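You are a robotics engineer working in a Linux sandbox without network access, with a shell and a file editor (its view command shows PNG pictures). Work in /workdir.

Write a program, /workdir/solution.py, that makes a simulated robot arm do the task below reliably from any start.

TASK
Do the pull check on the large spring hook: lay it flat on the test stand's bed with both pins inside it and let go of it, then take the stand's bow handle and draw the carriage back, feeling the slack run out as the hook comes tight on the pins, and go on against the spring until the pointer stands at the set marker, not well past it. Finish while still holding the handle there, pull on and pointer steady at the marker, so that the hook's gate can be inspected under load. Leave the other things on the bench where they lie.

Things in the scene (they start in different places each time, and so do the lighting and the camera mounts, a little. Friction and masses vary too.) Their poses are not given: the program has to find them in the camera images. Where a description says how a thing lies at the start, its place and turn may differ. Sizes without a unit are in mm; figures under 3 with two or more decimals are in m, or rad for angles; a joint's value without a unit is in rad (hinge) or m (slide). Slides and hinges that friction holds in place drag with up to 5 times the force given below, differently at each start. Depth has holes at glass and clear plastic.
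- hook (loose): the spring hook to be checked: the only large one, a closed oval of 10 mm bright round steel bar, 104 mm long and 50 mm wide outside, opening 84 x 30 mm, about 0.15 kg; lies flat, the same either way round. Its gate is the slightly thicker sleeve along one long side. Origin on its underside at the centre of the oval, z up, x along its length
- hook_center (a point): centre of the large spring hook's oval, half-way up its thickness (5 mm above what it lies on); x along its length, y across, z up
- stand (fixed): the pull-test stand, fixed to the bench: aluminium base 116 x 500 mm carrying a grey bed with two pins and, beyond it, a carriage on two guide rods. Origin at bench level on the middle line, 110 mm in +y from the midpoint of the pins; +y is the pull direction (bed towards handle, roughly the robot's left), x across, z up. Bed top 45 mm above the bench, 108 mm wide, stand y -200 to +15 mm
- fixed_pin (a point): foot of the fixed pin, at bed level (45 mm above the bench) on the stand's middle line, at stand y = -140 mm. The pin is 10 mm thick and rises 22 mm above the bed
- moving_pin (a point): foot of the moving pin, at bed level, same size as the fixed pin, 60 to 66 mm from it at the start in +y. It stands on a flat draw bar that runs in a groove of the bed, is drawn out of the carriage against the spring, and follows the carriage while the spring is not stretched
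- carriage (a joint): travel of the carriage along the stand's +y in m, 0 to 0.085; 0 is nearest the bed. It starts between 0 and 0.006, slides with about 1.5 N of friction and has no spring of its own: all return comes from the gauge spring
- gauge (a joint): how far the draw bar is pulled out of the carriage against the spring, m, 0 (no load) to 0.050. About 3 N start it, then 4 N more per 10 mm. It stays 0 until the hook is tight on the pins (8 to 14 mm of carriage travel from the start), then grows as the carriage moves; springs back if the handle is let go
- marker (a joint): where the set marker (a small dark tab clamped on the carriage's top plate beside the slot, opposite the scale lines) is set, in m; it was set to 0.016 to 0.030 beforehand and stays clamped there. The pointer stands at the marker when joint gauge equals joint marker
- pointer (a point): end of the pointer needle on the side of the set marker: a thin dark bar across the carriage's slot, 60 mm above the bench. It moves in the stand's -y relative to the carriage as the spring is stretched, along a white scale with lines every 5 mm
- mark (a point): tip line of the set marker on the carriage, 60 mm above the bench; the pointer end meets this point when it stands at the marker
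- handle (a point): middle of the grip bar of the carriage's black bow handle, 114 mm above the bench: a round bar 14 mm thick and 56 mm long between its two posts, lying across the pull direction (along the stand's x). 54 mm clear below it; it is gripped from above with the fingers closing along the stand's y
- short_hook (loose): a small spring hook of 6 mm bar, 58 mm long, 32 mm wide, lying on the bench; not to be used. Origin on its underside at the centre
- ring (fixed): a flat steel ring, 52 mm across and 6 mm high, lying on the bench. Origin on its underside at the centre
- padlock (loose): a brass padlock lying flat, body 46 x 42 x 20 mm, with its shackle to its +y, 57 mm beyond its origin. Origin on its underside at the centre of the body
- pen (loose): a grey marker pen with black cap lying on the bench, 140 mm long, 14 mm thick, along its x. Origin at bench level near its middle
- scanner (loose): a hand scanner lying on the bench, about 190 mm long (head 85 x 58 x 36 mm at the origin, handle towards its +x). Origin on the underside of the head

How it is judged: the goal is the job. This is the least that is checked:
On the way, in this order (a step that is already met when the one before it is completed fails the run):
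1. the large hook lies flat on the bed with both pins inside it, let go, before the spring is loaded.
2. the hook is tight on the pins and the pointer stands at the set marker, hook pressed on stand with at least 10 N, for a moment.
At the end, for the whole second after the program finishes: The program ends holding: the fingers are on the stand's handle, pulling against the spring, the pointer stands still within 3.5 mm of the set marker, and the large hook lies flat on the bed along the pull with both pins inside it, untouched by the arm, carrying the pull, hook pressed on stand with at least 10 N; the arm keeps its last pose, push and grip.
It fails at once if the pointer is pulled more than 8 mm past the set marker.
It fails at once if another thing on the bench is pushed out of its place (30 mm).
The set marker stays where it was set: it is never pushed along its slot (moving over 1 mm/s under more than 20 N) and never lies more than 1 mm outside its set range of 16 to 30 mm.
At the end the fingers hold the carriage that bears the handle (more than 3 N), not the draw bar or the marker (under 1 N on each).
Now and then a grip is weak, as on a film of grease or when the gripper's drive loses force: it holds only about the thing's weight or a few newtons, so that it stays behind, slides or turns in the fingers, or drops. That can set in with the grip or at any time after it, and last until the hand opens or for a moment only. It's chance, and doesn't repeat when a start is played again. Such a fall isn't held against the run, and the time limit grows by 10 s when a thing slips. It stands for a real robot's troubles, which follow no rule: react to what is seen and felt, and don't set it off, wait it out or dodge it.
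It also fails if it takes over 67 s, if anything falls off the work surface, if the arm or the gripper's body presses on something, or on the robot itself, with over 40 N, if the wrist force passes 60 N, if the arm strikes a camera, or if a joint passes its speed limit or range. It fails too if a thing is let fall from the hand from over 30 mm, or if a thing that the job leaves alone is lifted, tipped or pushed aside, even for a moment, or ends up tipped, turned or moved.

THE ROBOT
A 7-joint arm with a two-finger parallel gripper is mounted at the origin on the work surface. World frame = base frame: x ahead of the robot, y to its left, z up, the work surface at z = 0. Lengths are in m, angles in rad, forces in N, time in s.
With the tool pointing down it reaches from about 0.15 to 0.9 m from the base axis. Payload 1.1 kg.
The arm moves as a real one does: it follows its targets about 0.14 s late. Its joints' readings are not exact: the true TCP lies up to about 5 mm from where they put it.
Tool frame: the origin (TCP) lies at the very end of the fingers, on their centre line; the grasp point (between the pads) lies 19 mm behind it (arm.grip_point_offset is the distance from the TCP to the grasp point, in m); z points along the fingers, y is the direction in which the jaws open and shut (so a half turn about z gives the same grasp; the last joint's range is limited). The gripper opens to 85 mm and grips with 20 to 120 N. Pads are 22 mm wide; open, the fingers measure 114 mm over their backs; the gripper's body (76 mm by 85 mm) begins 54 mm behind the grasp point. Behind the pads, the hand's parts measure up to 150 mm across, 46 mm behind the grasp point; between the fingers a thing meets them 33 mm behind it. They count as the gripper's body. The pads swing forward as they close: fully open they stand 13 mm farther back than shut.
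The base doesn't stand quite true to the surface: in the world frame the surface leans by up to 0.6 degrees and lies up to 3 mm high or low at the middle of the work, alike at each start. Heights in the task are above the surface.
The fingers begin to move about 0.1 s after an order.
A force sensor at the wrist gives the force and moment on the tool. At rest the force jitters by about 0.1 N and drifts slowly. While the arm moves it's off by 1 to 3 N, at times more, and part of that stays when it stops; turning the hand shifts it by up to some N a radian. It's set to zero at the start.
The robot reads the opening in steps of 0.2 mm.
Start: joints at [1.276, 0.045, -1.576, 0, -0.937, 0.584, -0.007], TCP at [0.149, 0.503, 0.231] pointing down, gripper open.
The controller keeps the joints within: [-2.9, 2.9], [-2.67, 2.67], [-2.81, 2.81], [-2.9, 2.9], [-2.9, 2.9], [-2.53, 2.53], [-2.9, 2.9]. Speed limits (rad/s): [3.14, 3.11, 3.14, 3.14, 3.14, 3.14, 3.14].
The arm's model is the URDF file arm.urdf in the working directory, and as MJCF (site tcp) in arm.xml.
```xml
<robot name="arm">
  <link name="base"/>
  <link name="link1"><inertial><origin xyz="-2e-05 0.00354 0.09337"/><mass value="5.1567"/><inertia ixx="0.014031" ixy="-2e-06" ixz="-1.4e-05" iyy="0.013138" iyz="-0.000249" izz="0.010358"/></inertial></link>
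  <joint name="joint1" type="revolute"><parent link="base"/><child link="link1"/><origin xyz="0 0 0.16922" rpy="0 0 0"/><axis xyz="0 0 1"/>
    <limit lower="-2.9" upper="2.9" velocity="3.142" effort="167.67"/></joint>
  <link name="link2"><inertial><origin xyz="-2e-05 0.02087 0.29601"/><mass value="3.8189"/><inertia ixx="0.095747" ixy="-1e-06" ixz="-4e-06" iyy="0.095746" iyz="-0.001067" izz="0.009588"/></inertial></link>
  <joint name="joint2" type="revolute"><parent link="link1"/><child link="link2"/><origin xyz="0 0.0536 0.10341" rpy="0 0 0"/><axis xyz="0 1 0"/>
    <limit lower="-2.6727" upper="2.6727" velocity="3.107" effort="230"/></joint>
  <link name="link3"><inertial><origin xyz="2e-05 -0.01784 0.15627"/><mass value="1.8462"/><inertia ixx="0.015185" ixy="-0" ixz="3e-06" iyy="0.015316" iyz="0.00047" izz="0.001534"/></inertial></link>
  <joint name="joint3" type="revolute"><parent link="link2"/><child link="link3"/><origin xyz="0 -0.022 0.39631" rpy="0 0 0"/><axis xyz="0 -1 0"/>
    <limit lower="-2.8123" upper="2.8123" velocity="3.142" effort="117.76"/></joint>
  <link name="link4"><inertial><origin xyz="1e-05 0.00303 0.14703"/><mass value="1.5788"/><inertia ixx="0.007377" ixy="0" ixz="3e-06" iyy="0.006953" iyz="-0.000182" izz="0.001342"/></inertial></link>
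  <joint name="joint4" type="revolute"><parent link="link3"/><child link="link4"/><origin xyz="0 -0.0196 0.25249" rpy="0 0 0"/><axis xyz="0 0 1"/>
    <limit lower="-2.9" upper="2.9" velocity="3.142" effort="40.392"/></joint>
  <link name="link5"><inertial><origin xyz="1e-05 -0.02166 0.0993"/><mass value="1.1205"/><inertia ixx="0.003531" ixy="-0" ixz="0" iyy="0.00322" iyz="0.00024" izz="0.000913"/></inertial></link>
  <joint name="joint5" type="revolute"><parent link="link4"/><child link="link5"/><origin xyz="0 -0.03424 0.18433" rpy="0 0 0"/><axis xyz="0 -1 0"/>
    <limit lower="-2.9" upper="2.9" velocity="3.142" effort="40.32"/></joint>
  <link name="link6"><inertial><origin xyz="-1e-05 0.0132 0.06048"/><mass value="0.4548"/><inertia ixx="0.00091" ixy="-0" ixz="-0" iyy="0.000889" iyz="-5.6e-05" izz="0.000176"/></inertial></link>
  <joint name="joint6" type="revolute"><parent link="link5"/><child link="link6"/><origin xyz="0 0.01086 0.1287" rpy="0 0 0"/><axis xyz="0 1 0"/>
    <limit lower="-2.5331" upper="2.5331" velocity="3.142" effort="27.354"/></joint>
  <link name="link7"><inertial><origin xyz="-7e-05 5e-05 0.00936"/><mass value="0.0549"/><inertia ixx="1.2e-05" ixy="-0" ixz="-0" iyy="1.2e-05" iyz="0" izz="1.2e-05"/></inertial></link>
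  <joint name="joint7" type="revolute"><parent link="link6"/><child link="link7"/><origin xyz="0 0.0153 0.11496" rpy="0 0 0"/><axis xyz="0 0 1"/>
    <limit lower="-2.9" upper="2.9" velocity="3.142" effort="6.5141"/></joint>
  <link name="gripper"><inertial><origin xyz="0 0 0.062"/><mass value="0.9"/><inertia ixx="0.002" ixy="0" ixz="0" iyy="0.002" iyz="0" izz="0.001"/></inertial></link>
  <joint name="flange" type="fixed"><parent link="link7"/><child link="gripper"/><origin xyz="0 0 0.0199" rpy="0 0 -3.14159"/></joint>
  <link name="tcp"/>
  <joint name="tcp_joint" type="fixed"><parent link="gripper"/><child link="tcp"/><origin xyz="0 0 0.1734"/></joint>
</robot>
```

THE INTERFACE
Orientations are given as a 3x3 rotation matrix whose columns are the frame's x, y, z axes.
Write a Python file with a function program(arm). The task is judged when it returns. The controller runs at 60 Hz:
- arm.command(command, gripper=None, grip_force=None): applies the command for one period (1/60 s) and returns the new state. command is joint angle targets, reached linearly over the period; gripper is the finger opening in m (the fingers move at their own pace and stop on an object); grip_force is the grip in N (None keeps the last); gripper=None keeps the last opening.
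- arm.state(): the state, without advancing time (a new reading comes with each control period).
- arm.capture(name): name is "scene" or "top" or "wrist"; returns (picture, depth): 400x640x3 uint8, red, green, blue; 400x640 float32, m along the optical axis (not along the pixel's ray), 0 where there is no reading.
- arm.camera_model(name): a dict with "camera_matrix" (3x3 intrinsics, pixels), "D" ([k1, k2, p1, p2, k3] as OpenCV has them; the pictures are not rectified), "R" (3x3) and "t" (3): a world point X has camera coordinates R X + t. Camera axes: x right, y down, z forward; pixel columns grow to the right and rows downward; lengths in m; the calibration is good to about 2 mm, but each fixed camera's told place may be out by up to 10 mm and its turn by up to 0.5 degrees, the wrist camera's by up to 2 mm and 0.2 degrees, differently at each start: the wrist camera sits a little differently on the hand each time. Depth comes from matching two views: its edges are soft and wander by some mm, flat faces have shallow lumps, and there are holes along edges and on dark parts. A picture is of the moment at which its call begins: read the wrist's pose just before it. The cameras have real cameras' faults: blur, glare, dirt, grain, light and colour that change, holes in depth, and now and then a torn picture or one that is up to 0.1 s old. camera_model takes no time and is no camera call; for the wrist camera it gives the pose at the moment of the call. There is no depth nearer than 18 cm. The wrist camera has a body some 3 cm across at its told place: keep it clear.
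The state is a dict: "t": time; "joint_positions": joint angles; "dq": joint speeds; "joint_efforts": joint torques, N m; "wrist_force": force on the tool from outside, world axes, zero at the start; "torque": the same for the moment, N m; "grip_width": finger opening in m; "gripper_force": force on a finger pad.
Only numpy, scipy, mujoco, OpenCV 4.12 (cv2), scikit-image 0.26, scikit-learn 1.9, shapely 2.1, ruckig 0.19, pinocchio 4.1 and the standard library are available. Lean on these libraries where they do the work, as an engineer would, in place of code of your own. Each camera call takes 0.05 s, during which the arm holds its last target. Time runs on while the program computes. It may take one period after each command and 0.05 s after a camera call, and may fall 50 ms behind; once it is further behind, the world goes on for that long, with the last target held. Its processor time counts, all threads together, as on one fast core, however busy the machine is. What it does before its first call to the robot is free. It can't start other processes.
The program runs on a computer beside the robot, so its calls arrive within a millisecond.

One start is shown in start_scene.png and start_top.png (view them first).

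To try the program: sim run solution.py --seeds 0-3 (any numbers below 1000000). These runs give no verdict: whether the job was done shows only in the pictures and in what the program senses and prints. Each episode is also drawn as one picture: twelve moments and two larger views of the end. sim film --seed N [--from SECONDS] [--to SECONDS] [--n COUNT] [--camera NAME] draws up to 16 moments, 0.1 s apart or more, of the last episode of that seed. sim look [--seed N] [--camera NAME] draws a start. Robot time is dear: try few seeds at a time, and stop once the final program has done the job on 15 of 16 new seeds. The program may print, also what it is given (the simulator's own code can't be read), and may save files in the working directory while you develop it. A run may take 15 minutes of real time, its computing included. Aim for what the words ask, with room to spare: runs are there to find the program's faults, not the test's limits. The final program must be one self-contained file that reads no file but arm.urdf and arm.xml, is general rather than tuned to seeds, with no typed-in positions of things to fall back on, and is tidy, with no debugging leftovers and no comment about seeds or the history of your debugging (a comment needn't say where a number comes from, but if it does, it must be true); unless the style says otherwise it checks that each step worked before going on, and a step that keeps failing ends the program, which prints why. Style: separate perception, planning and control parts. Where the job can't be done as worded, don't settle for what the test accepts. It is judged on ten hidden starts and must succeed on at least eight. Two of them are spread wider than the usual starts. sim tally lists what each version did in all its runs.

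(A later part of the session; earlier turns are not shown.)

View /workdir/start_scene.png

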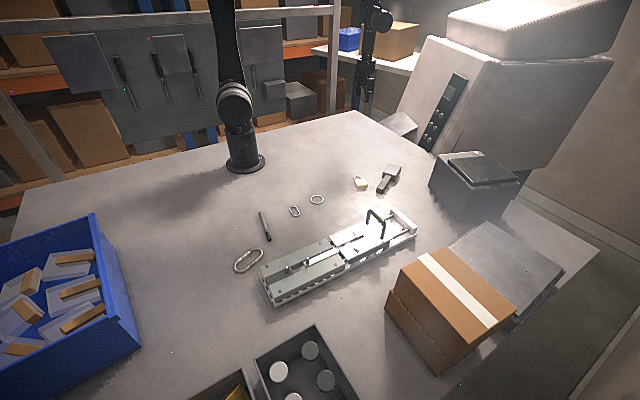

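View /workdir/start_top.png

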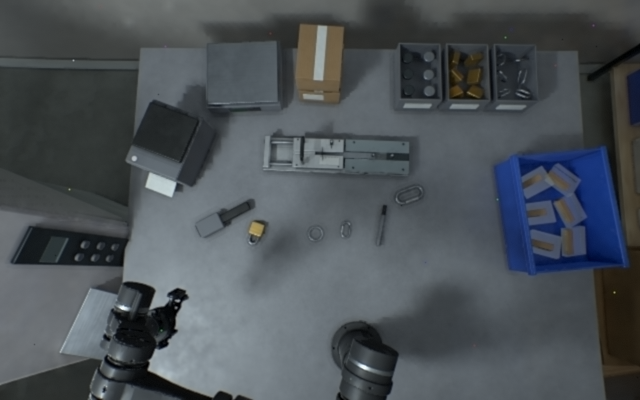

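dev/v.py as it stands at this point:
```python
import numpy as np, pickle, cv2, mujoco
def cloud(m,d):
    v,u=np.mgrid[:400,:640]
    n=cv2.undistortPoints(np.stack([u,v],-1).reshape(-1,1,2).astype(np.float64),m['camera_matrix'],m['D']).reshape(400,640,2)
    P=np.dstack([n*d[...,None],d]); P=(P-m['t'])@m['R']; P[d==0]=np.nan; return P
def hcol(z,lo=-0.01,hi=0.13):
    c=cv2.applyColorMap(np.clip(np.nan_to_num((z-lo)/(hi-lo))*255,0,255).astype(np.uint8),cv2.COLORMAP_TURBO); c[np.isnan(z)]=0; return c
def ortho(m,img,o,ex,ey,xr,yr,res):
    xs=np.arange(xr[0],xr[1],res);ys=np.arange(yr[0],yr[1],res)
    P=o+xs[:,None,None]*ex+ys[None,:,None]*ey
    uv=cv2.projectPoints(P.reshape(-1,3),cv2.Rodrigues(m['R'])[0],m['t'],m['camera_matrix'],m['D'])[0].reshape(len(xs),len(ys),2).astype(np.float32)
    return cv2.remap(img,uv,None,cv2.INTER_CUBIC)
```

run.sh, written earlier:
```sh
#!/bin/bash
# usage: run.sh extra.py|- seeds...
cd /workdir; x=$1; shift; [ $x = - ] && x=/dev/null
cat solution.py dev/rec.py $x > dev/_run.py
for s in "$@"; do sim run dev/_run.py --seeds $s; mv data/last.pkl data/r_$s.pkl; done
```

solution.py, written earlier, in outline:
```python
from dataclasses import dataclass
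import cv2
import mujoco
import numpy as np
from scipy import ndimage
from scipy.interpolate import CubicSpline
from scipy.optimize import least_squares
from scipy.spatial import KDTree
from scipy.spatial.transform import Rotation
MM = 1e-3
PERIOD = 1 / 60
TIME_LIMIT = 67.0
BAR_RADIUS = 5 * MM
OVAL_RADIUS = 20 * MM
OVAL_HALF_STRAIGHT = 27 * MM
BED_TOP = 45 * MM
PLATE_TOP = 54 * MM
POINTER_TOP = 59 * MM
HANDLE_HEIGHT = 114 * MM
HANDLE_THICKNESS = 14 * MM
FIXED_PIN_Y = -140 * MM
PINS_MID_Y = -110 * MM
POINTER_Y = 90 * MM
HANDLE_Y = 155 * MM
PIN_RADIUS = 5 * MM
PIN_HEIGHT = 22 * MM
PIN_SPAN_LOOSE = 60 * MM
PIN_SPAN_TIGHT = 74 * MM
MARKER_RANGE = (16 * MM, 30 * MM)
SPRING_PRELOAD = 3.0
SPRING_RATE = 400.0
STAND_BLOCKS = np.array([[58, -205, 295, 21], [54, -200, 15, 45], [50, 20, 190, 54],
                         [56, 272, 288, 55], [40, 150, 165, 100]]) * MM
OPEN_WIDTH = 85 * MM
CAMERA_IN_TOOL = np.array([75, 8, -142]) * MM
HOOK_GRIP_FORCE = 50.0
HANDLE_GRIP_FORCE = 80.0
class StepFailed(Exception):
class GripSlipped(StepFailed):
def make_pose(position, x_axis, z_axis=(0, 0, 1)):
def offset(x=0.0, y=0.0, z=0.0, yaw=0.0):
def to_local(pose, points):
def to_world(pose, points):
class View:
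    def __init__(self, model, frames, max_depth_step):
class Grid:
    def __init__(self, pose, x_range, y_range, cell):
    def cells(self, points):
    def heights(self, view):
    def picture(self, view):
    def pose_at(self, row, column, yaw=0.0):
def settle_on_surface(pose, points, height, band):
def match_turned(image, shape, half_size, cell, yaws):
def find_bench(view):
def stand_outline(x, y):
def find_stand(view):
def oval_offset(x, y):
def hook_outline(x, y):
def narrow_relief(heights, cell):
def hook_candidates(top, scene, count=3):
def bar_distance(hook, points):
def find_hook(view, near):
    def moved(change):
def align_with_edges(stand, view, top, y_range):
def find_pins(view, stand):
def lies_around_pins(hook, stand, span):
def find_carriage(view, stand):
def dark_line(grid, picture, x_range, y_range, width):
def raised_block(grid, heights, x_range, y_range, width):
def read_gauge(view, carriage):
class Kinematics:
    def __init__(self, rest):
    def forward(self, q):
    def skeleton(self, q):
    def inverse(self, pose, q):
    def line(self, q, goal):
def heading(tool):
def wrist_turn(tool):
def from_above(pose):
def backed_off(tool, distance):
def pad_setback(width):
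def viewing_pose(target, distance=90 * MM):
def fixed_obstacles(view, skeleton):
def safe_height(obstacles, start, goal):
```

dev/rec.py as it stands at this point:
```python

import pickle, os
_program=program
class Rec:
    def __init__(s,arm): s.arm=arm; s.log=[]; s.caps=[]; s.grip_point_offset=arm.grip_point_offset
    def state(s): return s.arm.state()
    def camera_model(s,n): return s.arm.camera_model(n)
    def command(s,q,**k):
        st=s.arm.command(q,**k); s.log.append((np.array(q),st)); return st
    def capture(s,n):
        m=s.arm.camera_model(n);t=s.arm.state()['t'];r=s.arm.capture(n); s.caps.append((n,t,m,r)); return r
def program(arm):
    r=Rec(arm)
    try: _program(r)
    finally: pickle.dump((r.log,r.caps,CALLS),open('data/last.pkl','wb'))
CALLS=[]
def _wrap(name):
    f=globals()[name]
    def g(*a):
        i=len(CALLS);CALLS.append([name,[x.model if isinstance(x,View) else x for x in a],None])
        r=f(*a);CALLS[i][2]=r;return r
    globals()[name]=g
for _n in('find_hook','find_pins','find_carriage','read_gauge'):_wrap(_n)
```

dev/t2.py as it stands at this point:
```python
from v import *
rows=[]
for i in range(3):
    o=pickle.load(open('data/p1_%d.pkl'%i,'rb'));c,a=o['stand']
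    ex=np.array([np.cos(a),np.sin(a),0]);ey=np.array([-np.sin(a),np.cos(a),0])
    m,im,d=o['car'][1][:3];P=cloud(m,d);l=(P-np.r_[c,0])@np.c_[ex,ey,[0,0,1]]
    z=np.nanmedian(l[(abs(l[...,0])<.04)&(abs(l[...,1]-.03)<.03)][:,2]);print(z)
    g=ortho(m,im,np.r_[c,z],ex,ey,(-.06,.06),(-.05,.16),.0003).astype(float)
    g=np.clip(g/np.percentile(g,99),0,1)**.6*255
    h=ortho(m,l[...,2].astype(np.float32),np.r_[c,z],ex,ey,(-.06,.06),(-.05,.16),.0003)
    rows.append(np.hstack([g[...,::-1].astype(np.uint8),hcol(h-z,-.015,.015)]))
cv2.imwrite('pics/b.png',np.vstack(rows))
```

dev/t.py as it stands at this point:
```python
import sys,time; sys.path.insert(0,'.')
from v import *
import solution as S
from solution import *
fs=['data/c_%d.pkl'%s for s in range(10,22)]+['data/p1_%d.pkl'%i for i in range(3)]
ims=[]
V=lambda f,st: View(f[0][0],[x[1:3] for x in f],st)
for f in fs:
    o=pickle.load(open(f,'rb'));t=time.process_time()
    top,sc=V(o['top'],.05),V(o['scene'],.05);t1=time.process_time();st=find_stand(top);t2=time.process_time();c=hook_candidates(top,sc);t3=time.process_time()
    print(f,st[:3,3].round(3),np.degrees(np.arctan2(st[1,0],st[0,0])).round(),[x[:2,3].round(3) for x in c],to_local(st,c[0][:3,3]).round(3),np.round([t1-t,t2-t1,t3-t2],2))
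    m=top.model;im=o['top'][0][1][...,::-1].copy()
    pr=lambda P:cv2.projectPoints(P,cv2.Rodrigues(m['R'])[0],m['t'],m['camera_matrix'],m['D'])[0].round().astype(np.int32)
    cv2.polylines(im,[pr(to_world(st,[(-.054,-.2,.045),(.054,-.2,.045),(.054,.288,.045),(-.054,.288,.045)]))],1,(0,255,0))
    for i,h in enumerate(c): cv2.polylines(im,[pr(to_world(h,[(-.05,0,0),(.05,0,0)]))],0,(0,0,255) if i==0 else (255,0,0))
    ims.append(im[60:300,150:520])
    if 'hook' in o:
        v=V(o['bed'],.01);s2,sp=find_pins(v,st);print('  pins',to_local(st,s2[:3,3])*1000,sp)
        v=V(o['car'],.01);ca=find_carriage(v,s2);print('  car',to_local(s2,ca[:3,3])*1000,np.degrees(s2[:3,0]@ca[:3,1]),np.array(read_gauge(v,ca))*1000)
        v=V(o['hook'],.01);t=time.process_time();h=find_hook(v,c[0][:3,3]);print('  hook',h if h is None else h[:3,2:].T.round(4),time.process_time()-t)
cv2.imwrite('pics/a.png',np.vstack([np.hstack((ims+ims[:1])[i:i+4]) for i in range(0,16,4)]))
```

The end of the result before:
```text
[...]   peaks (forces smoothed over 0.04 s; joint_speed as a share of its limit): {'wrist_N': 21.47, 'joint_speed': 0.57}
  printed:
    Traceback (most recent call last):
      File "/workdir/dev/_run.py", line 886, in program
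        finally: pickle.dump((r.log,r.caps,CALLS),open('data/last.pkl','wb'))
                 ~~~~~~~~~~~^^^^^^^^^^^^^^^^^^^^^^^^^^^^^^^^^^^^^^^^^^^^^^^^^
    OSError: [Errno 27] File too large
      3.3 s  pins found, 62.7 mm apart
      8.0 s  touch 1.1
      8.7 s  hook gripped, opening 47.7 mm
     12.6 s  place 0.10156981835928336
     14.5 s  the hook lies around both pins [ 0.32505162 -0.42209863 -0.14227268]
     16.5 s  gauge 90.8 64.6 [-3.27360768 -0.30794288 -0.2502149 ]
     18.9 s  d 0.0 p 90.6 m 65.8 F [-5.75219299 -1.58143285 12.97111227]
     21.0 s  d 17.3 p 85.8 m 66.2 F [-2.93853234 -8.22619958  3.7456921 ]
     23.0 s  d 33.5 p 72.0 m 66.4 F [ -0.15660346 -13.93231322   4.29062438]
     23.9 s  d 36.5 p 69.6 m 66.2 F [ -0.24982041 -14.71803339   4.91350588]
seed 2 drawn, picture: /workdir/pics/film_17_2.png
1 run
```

```bash
cd /workdir; rm data/r_2.pkl; python3 - <<'E'
s=open('dev/rec.py').read()
s=s.replace("    finally: pickle.dump((r.log,r.caps,CALLS),open('data/last.pkl','wb'))","""    finally:
        pickle.dump((r.log,CALLS),open('data/last/log.pkl','wb'))
        for i,c in enumerate(r.caps): pickle.dump(c,open('data/last/c%03d.pkl'%i,'wb'))""")
open('dev/rec.py','w').write(s)
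E
sed -i 's#do sim run dev/_run.py --seeds $s; mv data/last.pkl data/r_$s.pkl#do rm -rf data/last data/r_$s; mkdir data/last; sim run dev/_run.py --seeds $s; mv data/last data/r_$s#' dev/run.sh; dev/run.sh - 21; df -h . | tail -1
cat >> dev/v.py <<'E'
import glob,sys
sys.path.insert(0,'.')
def load(seed):
    import solution as S
    log,calls=pickle.load(open('data/r_%s/log.pkl'%seed,'rb'))
    caps=[pickle.load(open(f,'rb')) for f in sorted(glob.glob('data/r_%s/c*.pkl'%seed))]
    groups=[]
    for c in caps:
        if groups and groups[-1][-1][0]==c[0] and c[1]-groups[-1][-1][1]<.12: groups[-1].append(c)
        else: groups.append([c])
    out=[]
    for name,a,r in calls:
        g=min([g for g in groups if g[0][0]=='wrist'],key=lambda g:np.abs(g[0][2]['t']-a[0]['t']).sum())
        out.append((name,g,a[1:],r))
    return log,out
def view(g):
    import solution as S
    return S.View(g[0][2],[c[3] for c in g],.01)
def plot(seed,t0=0,t1=99,f='pics/b.png'):
    import solution as S
    log,_=pickle.load(open('data/r_%s/log.pkl'%seed,'rb'));K=S.Kinematics(log[0][0])
    log=[l for l in log if t0<=l[1]['t']<=t1];t=np.array([l[1]['t'] for l in log])
    P=np.array([K.forward(l[1]['joint_positions'])[:3,3] for l in log]);A=np.array([K.forward(l[0])[:3,3] for l in log])
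    ch=[('F',np.array([l[1]['wrist_force'] for l in log])),('pos-mean mm',(P-P[-1])*1e3),('aim-pos mm',np.clip((A-P)*1e3,-5,5)),('w,gf',np.array([(l[1]['grip_width']*1e3,l[1]['gripper_force']) for l in log]))]
    ims=[]
    for n,Y in ch:
        im=np.full((260,1400,3),255,np.uint8);lo,hi=Y.min(),Y.max()+1e-6
        X=50+(t-t[0])/(t[-1]-t[0])*1340
        for v in np.linspace(lo,hi,7):
            y=int(245-(v-lo)/(hi-lo)*230);cv2.line(im,(50,y),(1400,y),(220,)*3);cv2.putText(im,'%.1f'%v,(0,y+4),0,.4,(0,0,0))
        for v in np.arange(np.ceil(t[0]),t[-1]):
            x=int(50+(v-t[0])/(t[-1]-t[0])*1340);cv2.line(im,(x,0),(x,250),(220,)*3);cv2.putText(im,'%d'%v,(x,258),0,.4,(0,0,0))
        for k in range(Y.shape[1]): cv2.polylines(im,[np.c_[X,245-(Y[:,k]-lo)/(hi-lo)*230].astype(np.int32)],0,[(0,0,255),(0,160,0),(255,0,0)][k])
        cv2.putText(im,n,(60,12),0,.5,(0,0,0));ims.append(im)
    cv2.imwrite(f,np.vstack(ims))
def gauges(seeds,f='pics/a.png',last=99):
    import solution as S
    ims=[]
    for s in seeds:
      for name,g,a,r in [c for c in load(s)[1] if c[0]=='read_gauge'][-last:]:
        v=view(g);G=S.Grid(a[0]@S.offset(z=S.POINTER_TOP),(-.03,.05),(.035,.11),.0003)
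        p=G.picture(v);p=cv2.cvtColor(np.uint8(np.clip(p/np.percentile(p,98),0,1)**.7*255),8);h=hcol(G.heights(v),-.015,.012)
        try:r=S.read_gauge(v,a[0])
        except S.StepFailed as e:r=();print(s,e)
        for y in r:
            x=int(round((y-.035)/.0003));cv2.line(p,(x,0),(x,25),(0,0,255));cv2.line(p,(x,240),(x,267),(0,0,255));cv2.line(h,(x,0),(x,25),(0,0,255))
        cv2.putText(p,str(s),(2,260),0,.5,(0,255,0))
        ims.append(np.hstack([p,h]))
    while len(ims)%3:ims.append(ims[0]*0)
    cv2.imwrite(f,np.vstack([np.hstack(ims[i:i+3]) for i in range(0,len(ims),3)]))
E
cd /workdir; PYTHONPATH=dev python3 -c "
from v import *
plot(21,5);gauges([21])"
```

View /workdir/pics/a.png

View /workdir/pics/b.png

View /workdir/pics/film_17_2.png

```text
seed 21: ran (27.07 s, 0.7 s of it while the program computed)
  peaks (forces smoothed over 0.04 s; joint_speed as a share of its limit): {'wrist_N': 27.08, 'joint_speed': 0.58}
  printed:
      3.4 s  pins found, 63.0 mm apart
      9.0 s  touch 0.7
      9.7 s  hook gripped, opening 47.7 mm
     14.3 s  place -0.24388530717947596
     16.2 s  the hook lies around both pins [ 1.57273822 -0.4883442   0.03162933]
     18.2 s  gauge 90.4 62.2 [-2.04617107  2.68343647 -0.40514048]
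     20.5 s  d 0.0 p 90.8 m 62.7 F [-2.94834667 -3.19007072 13.55218672]
     22.6 s  d 17.0 p 88.4 m 63.1 F [  1.12995814 -11.08338689   8.14291124]
     24.8 s  d 35.2 p 74.0 m 63.7 F [  1.06519811 -16.89029796  10.55747114]
     25.7 s  d 38.2 p 71.6 m 63.7 F [  0.93397801 -18.09112546  11.23220969]
seed 21 drawn, picture: /workdir/pics/film_18_21.png
1 run
/dev/vda        252G  2.6G   79G   4% /
Traceback (most recent call last):
  File "<string>", line 2, in <module>
    from v import *
  File "/workdir/dev/v.py", line 1, in <module>
    import numpy as np, pickle, cv2, mujoco
ModuleNotFoundError: No module named 'cv2'
```

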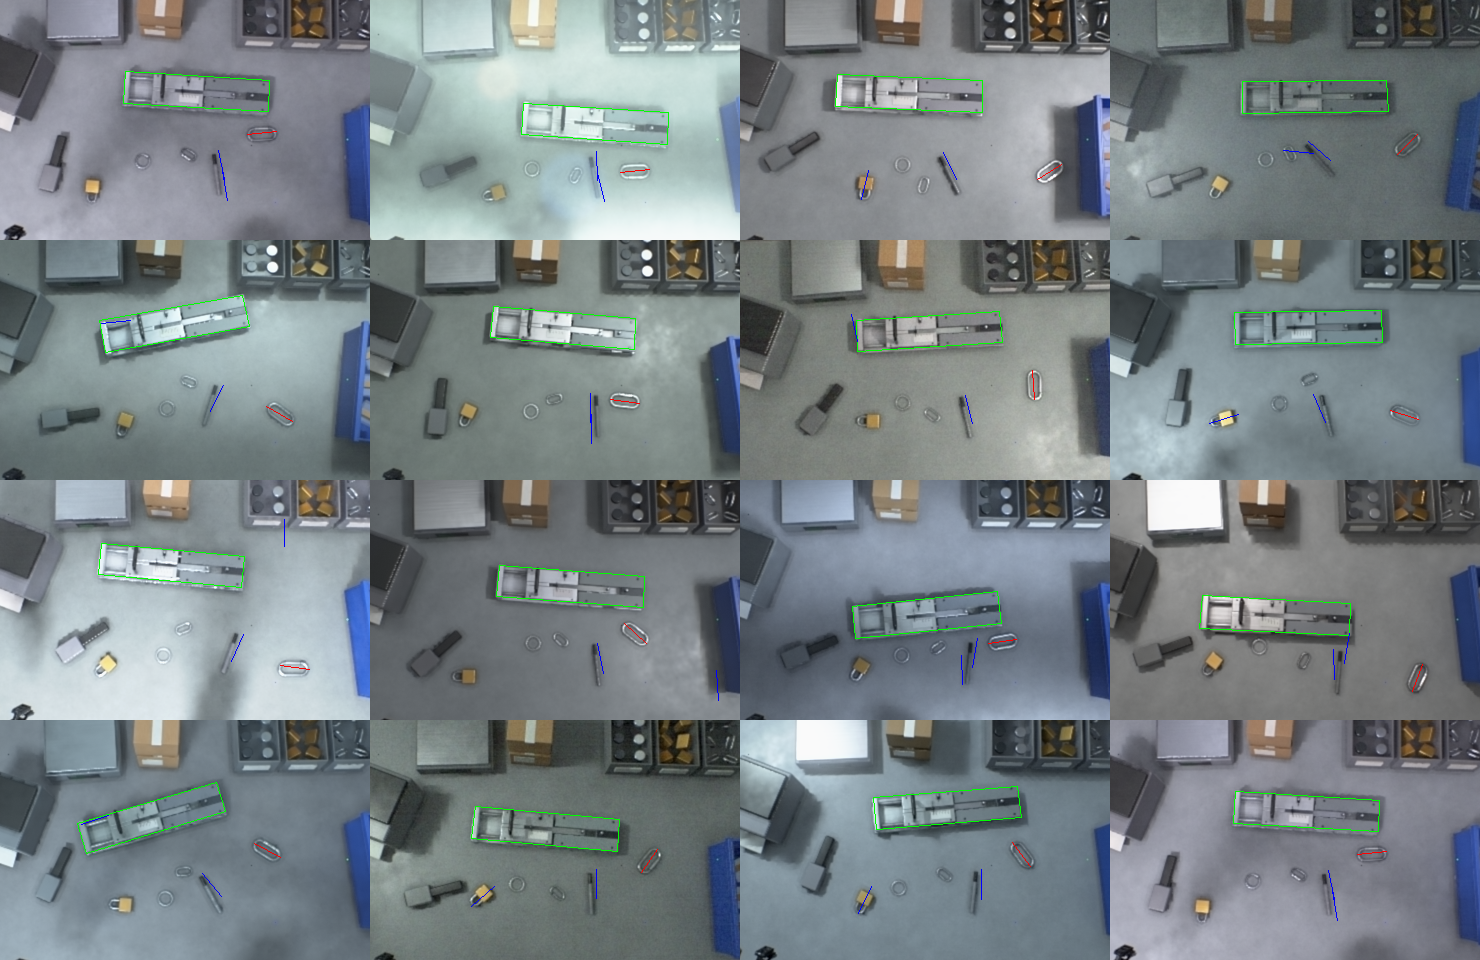

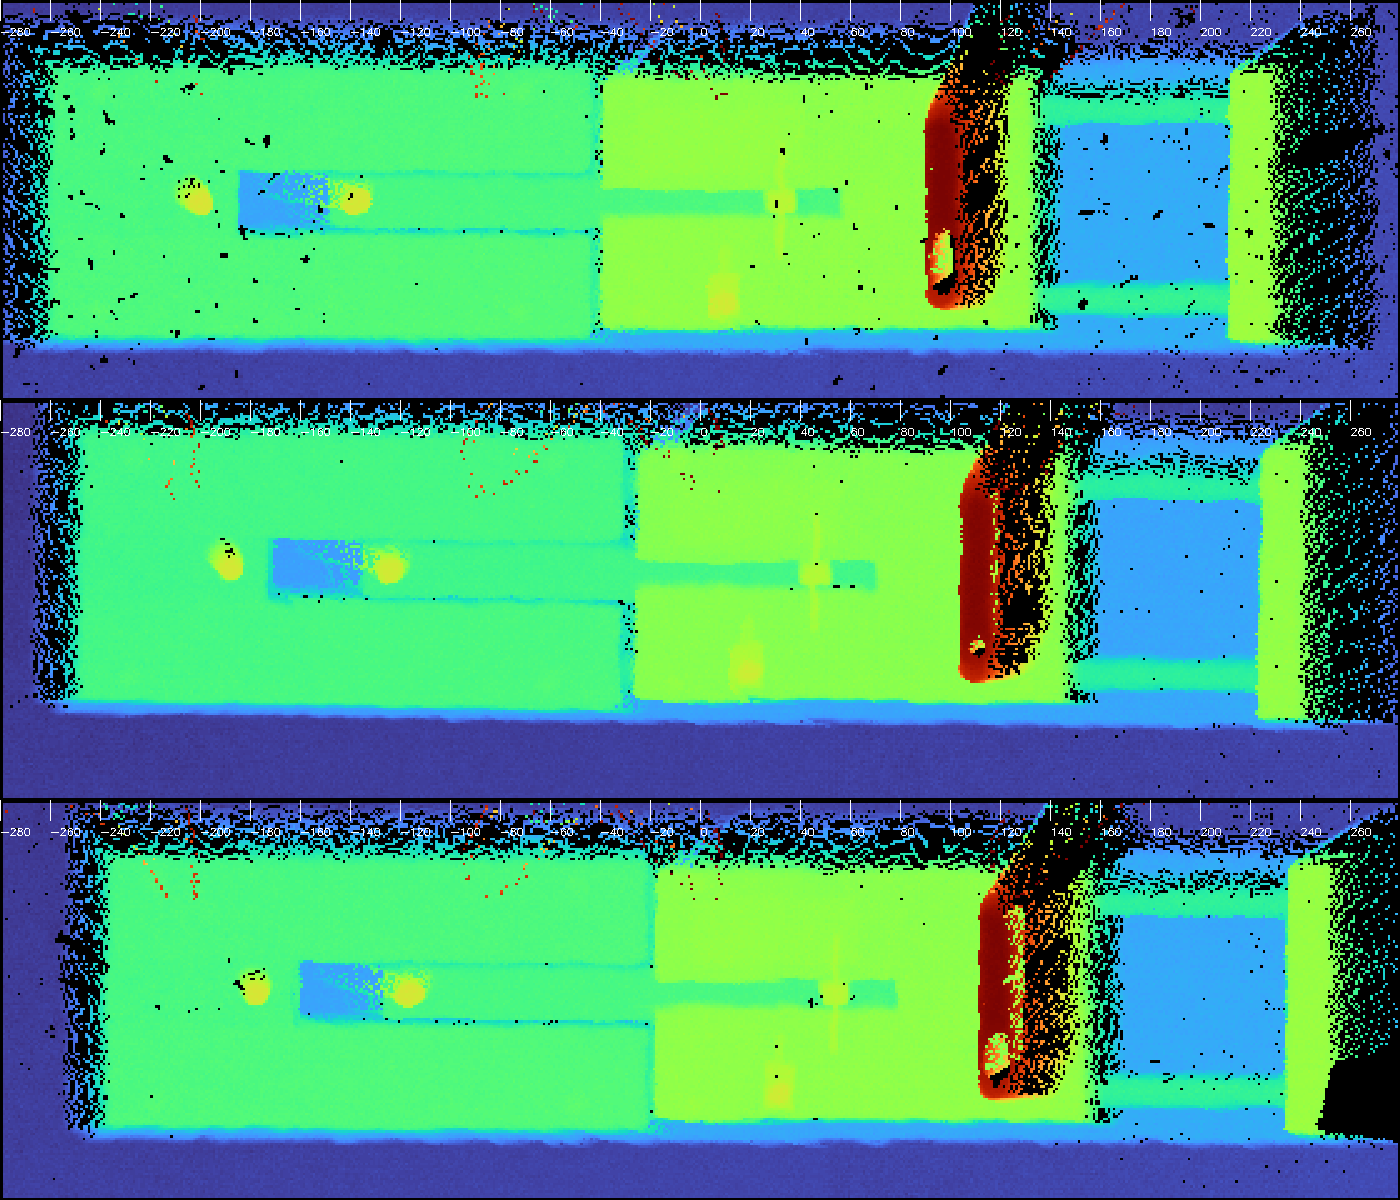

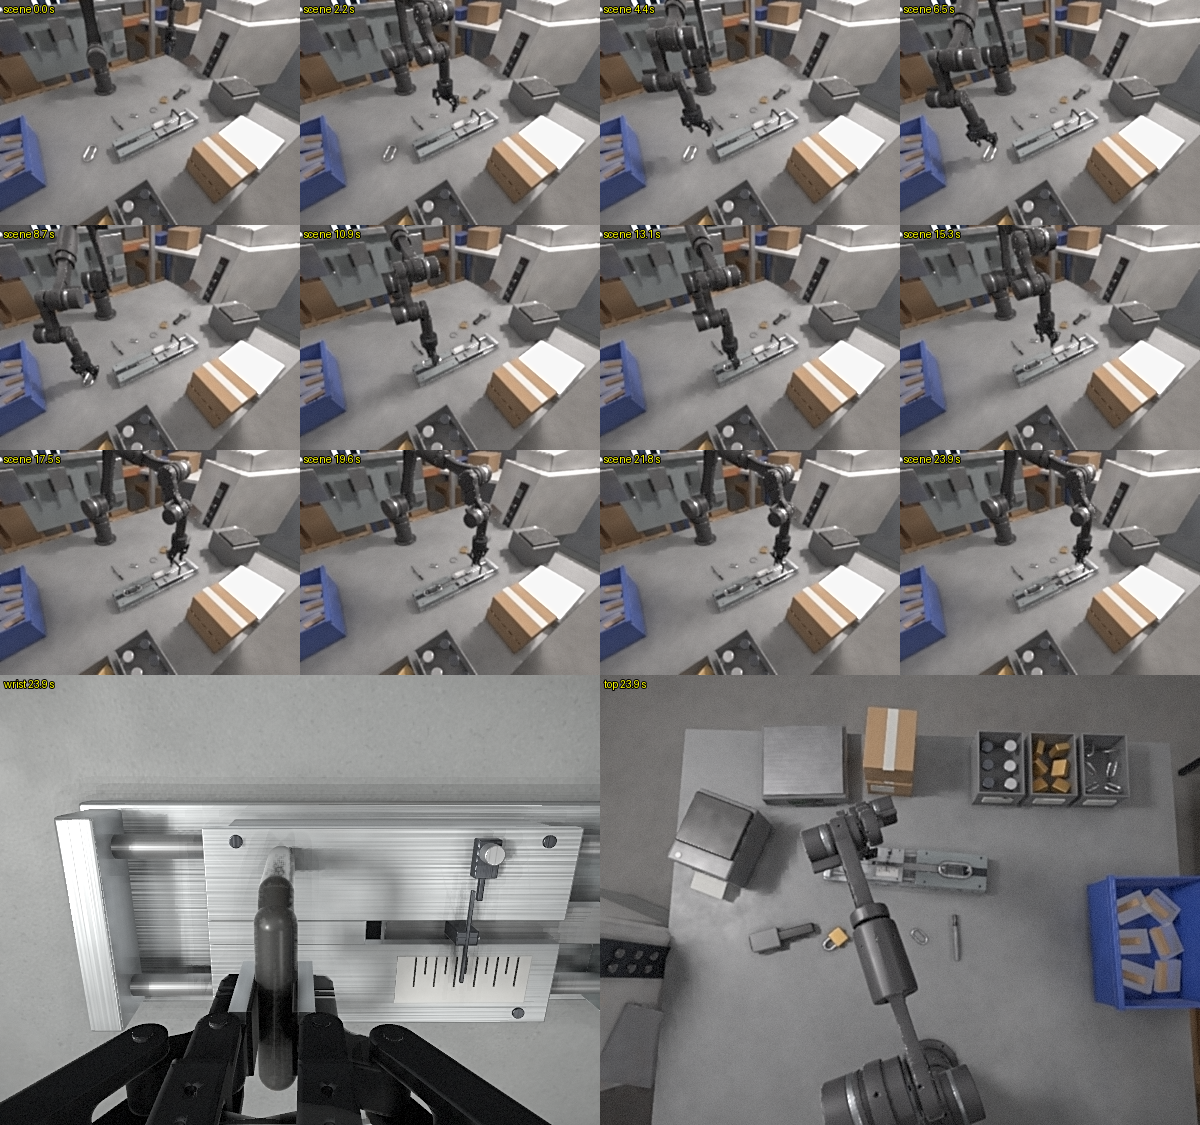

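```bash
cd /workdir; cat > dev/py <<'E'
#!/bin/bash
cd /workdir; OMP_NUM_THREADS=1 python3 -c "import sys;sys.path.insert(0,'dev');from v import *;import solution as S
$1"
E
chmod +x dev/py; dev/py "plot(21,5);gauges([21])"
```

View /workdir/pics/a.png

View /workdir/pics/b.png

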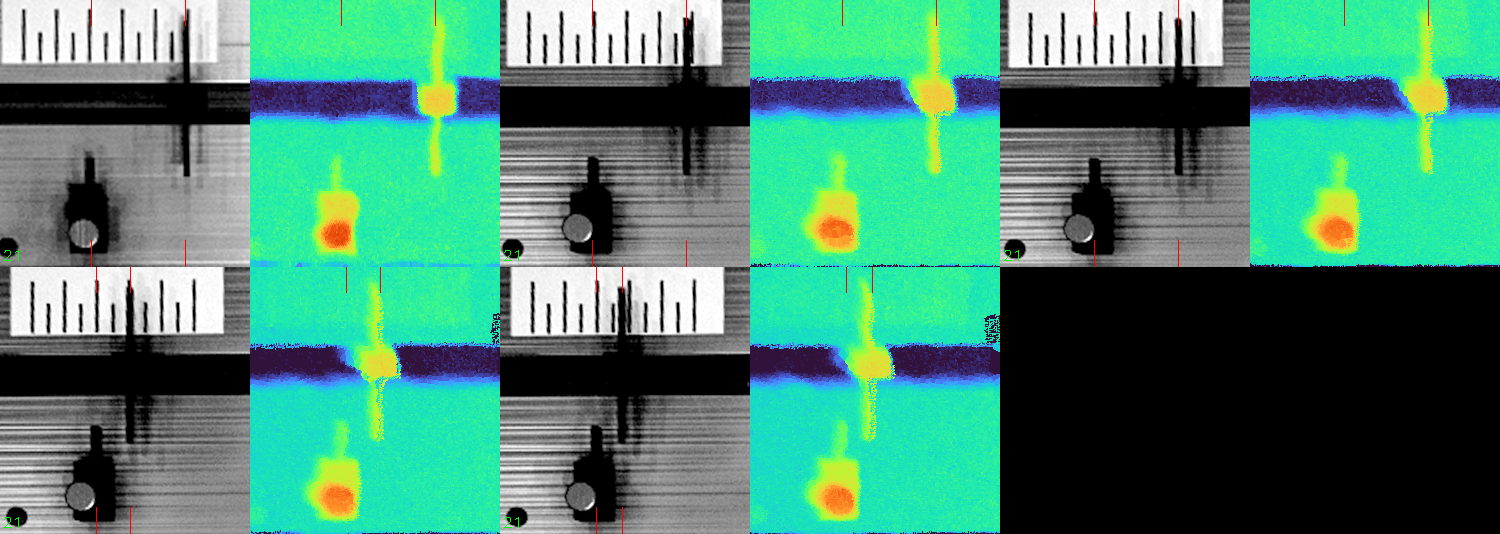

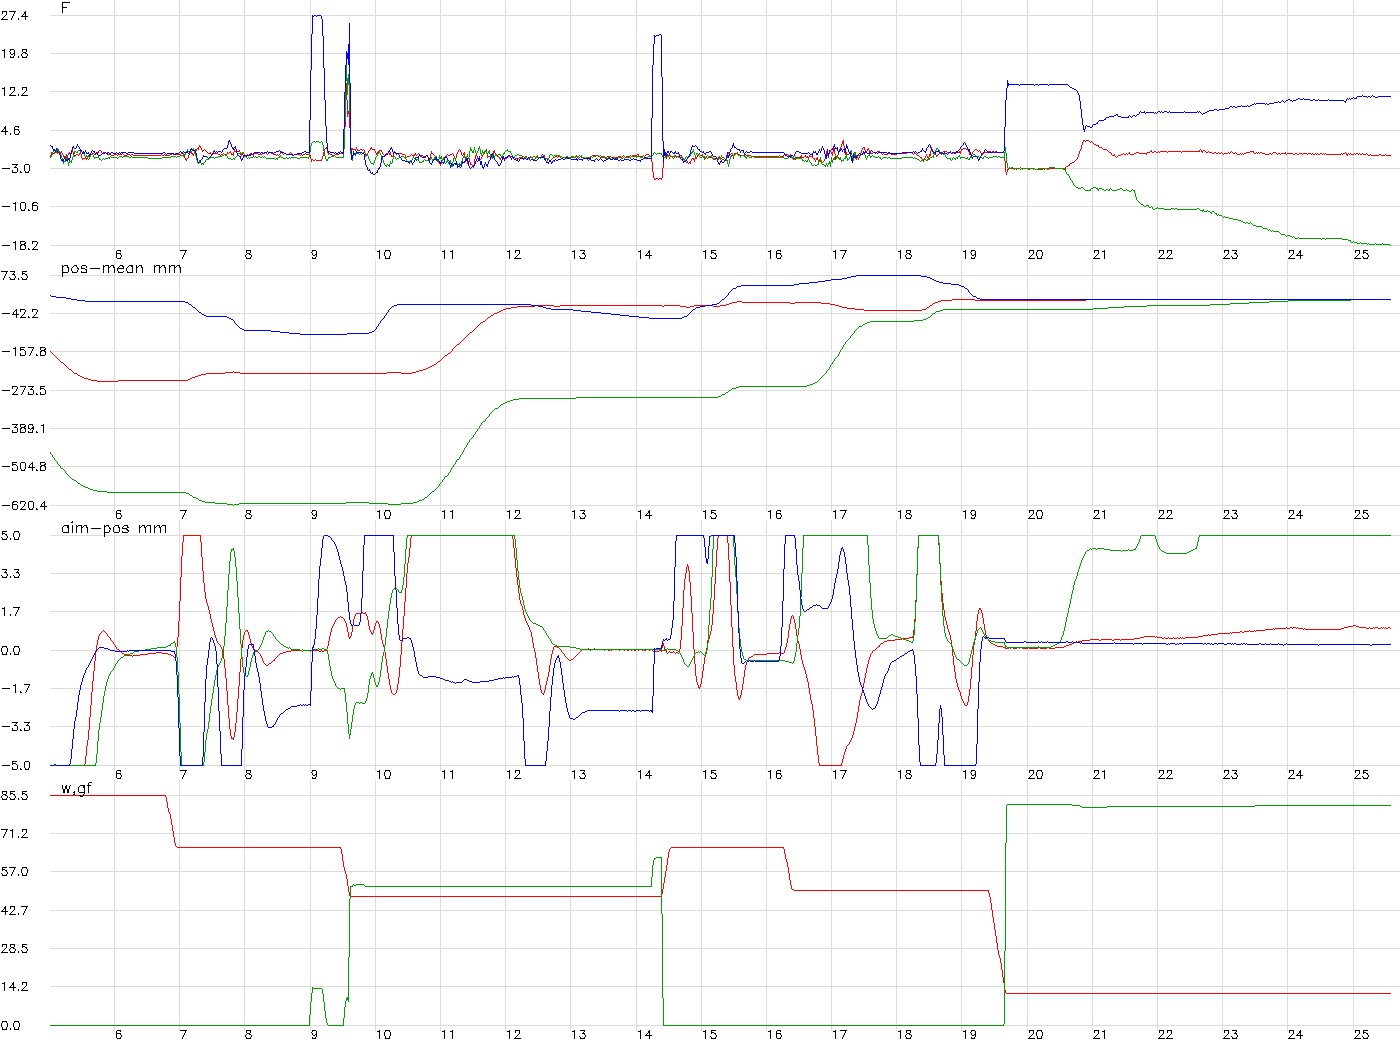

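```bash
cd /workdir; dev/py "
from solution import *
V=lambda f,st: View(f[0][0],[x[1:3] for x in f],st)
for i in range(3):
    o=pickle.load(open('data/p1_%d.pkl'%i,'rb'));st=find_stand(V(o['top'],.05));vb=V(o['bed'],.01);s2,sp=find_pins(vb,st);v=V(o['car'],.01);ca=find_carriage(v,s2);p,m=read_gauge(v,ca)
    L=to_local(ca,v.points)*1e3;p*=1e3;m*=1e3
    z=lambda x0,x1,y,w:np.median(L[(L[:,0]>x0)&(L[:,0]<x1)&(abs(L[:,1]-y)<w),2]).round(1)
    print('z ptr',z(8,20,p,.6),'block',z(-3,3,p,3),'tip',z(20,26,m,.8),'body',z(29,33,m,3),'plate',z(10,20,40,3),'bed-bench',z(20,40,0,5),z(70,90,80,20))
    G=Grid(ca@offset(z=.054),(-.01,.05),(.03,.115),.0003);H=G.heights(v)[:,(G.ys>.035)&(G.ys<.075)].mean(1);k=(H<-.004)&(G.xs<.012);print(' slot',G.xs[k].min(),G.xs[k].max())
    for vv in (v,vb):
        c=to_local(ca,-vv.model['R'].T@vv.model['t'])*1e3;G=Grid(ca@offset(z=.054),(-.03,.05),(.03,.115),.0002);P=G.picture(vv)
        try: print('  tan',((m-c[1])/(c[2]-54)).round(2),'tip-line50',(dark_line(G,P,(.02,.025),(m/1e3-.005,m/1e3+.005),.003)-dark_line(G,P,(-.027,-.023),(.046,.055),.001))*1e3)
        except Exception as e:print(e)
"
```

```text
z ptr 58.7 block 61.0 tip 56.5 body 60.2 plate 53.8 bed-bench 45.7 1.5
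 slot -0.006700000000000001 0.004999999999999996
  tan -0.17 tip-line50 17.518273139914033
  tan 0.77 tip-line50 17.6953945349967
z ptr 58.6 block 60.8 tip 56.3 body 59.9 plate 53.7 bed-bench 45.6 1.5
 slot -0.006700000000000001 0.004999999999999996
  tan -0.14 tip-line50 12.926519225934276
  tan 0.81 tip-line50 14.175990213387168
z ptr 58.4 block 60.8 tip 56.3 body 60.0 plate 53.8 bed-bench 45.4 0.9
 slot -0.006700000000000001 0.004699999999999996
  tan -0.09 tip-line50 17.127591711578336
the gauge cannot be read
```

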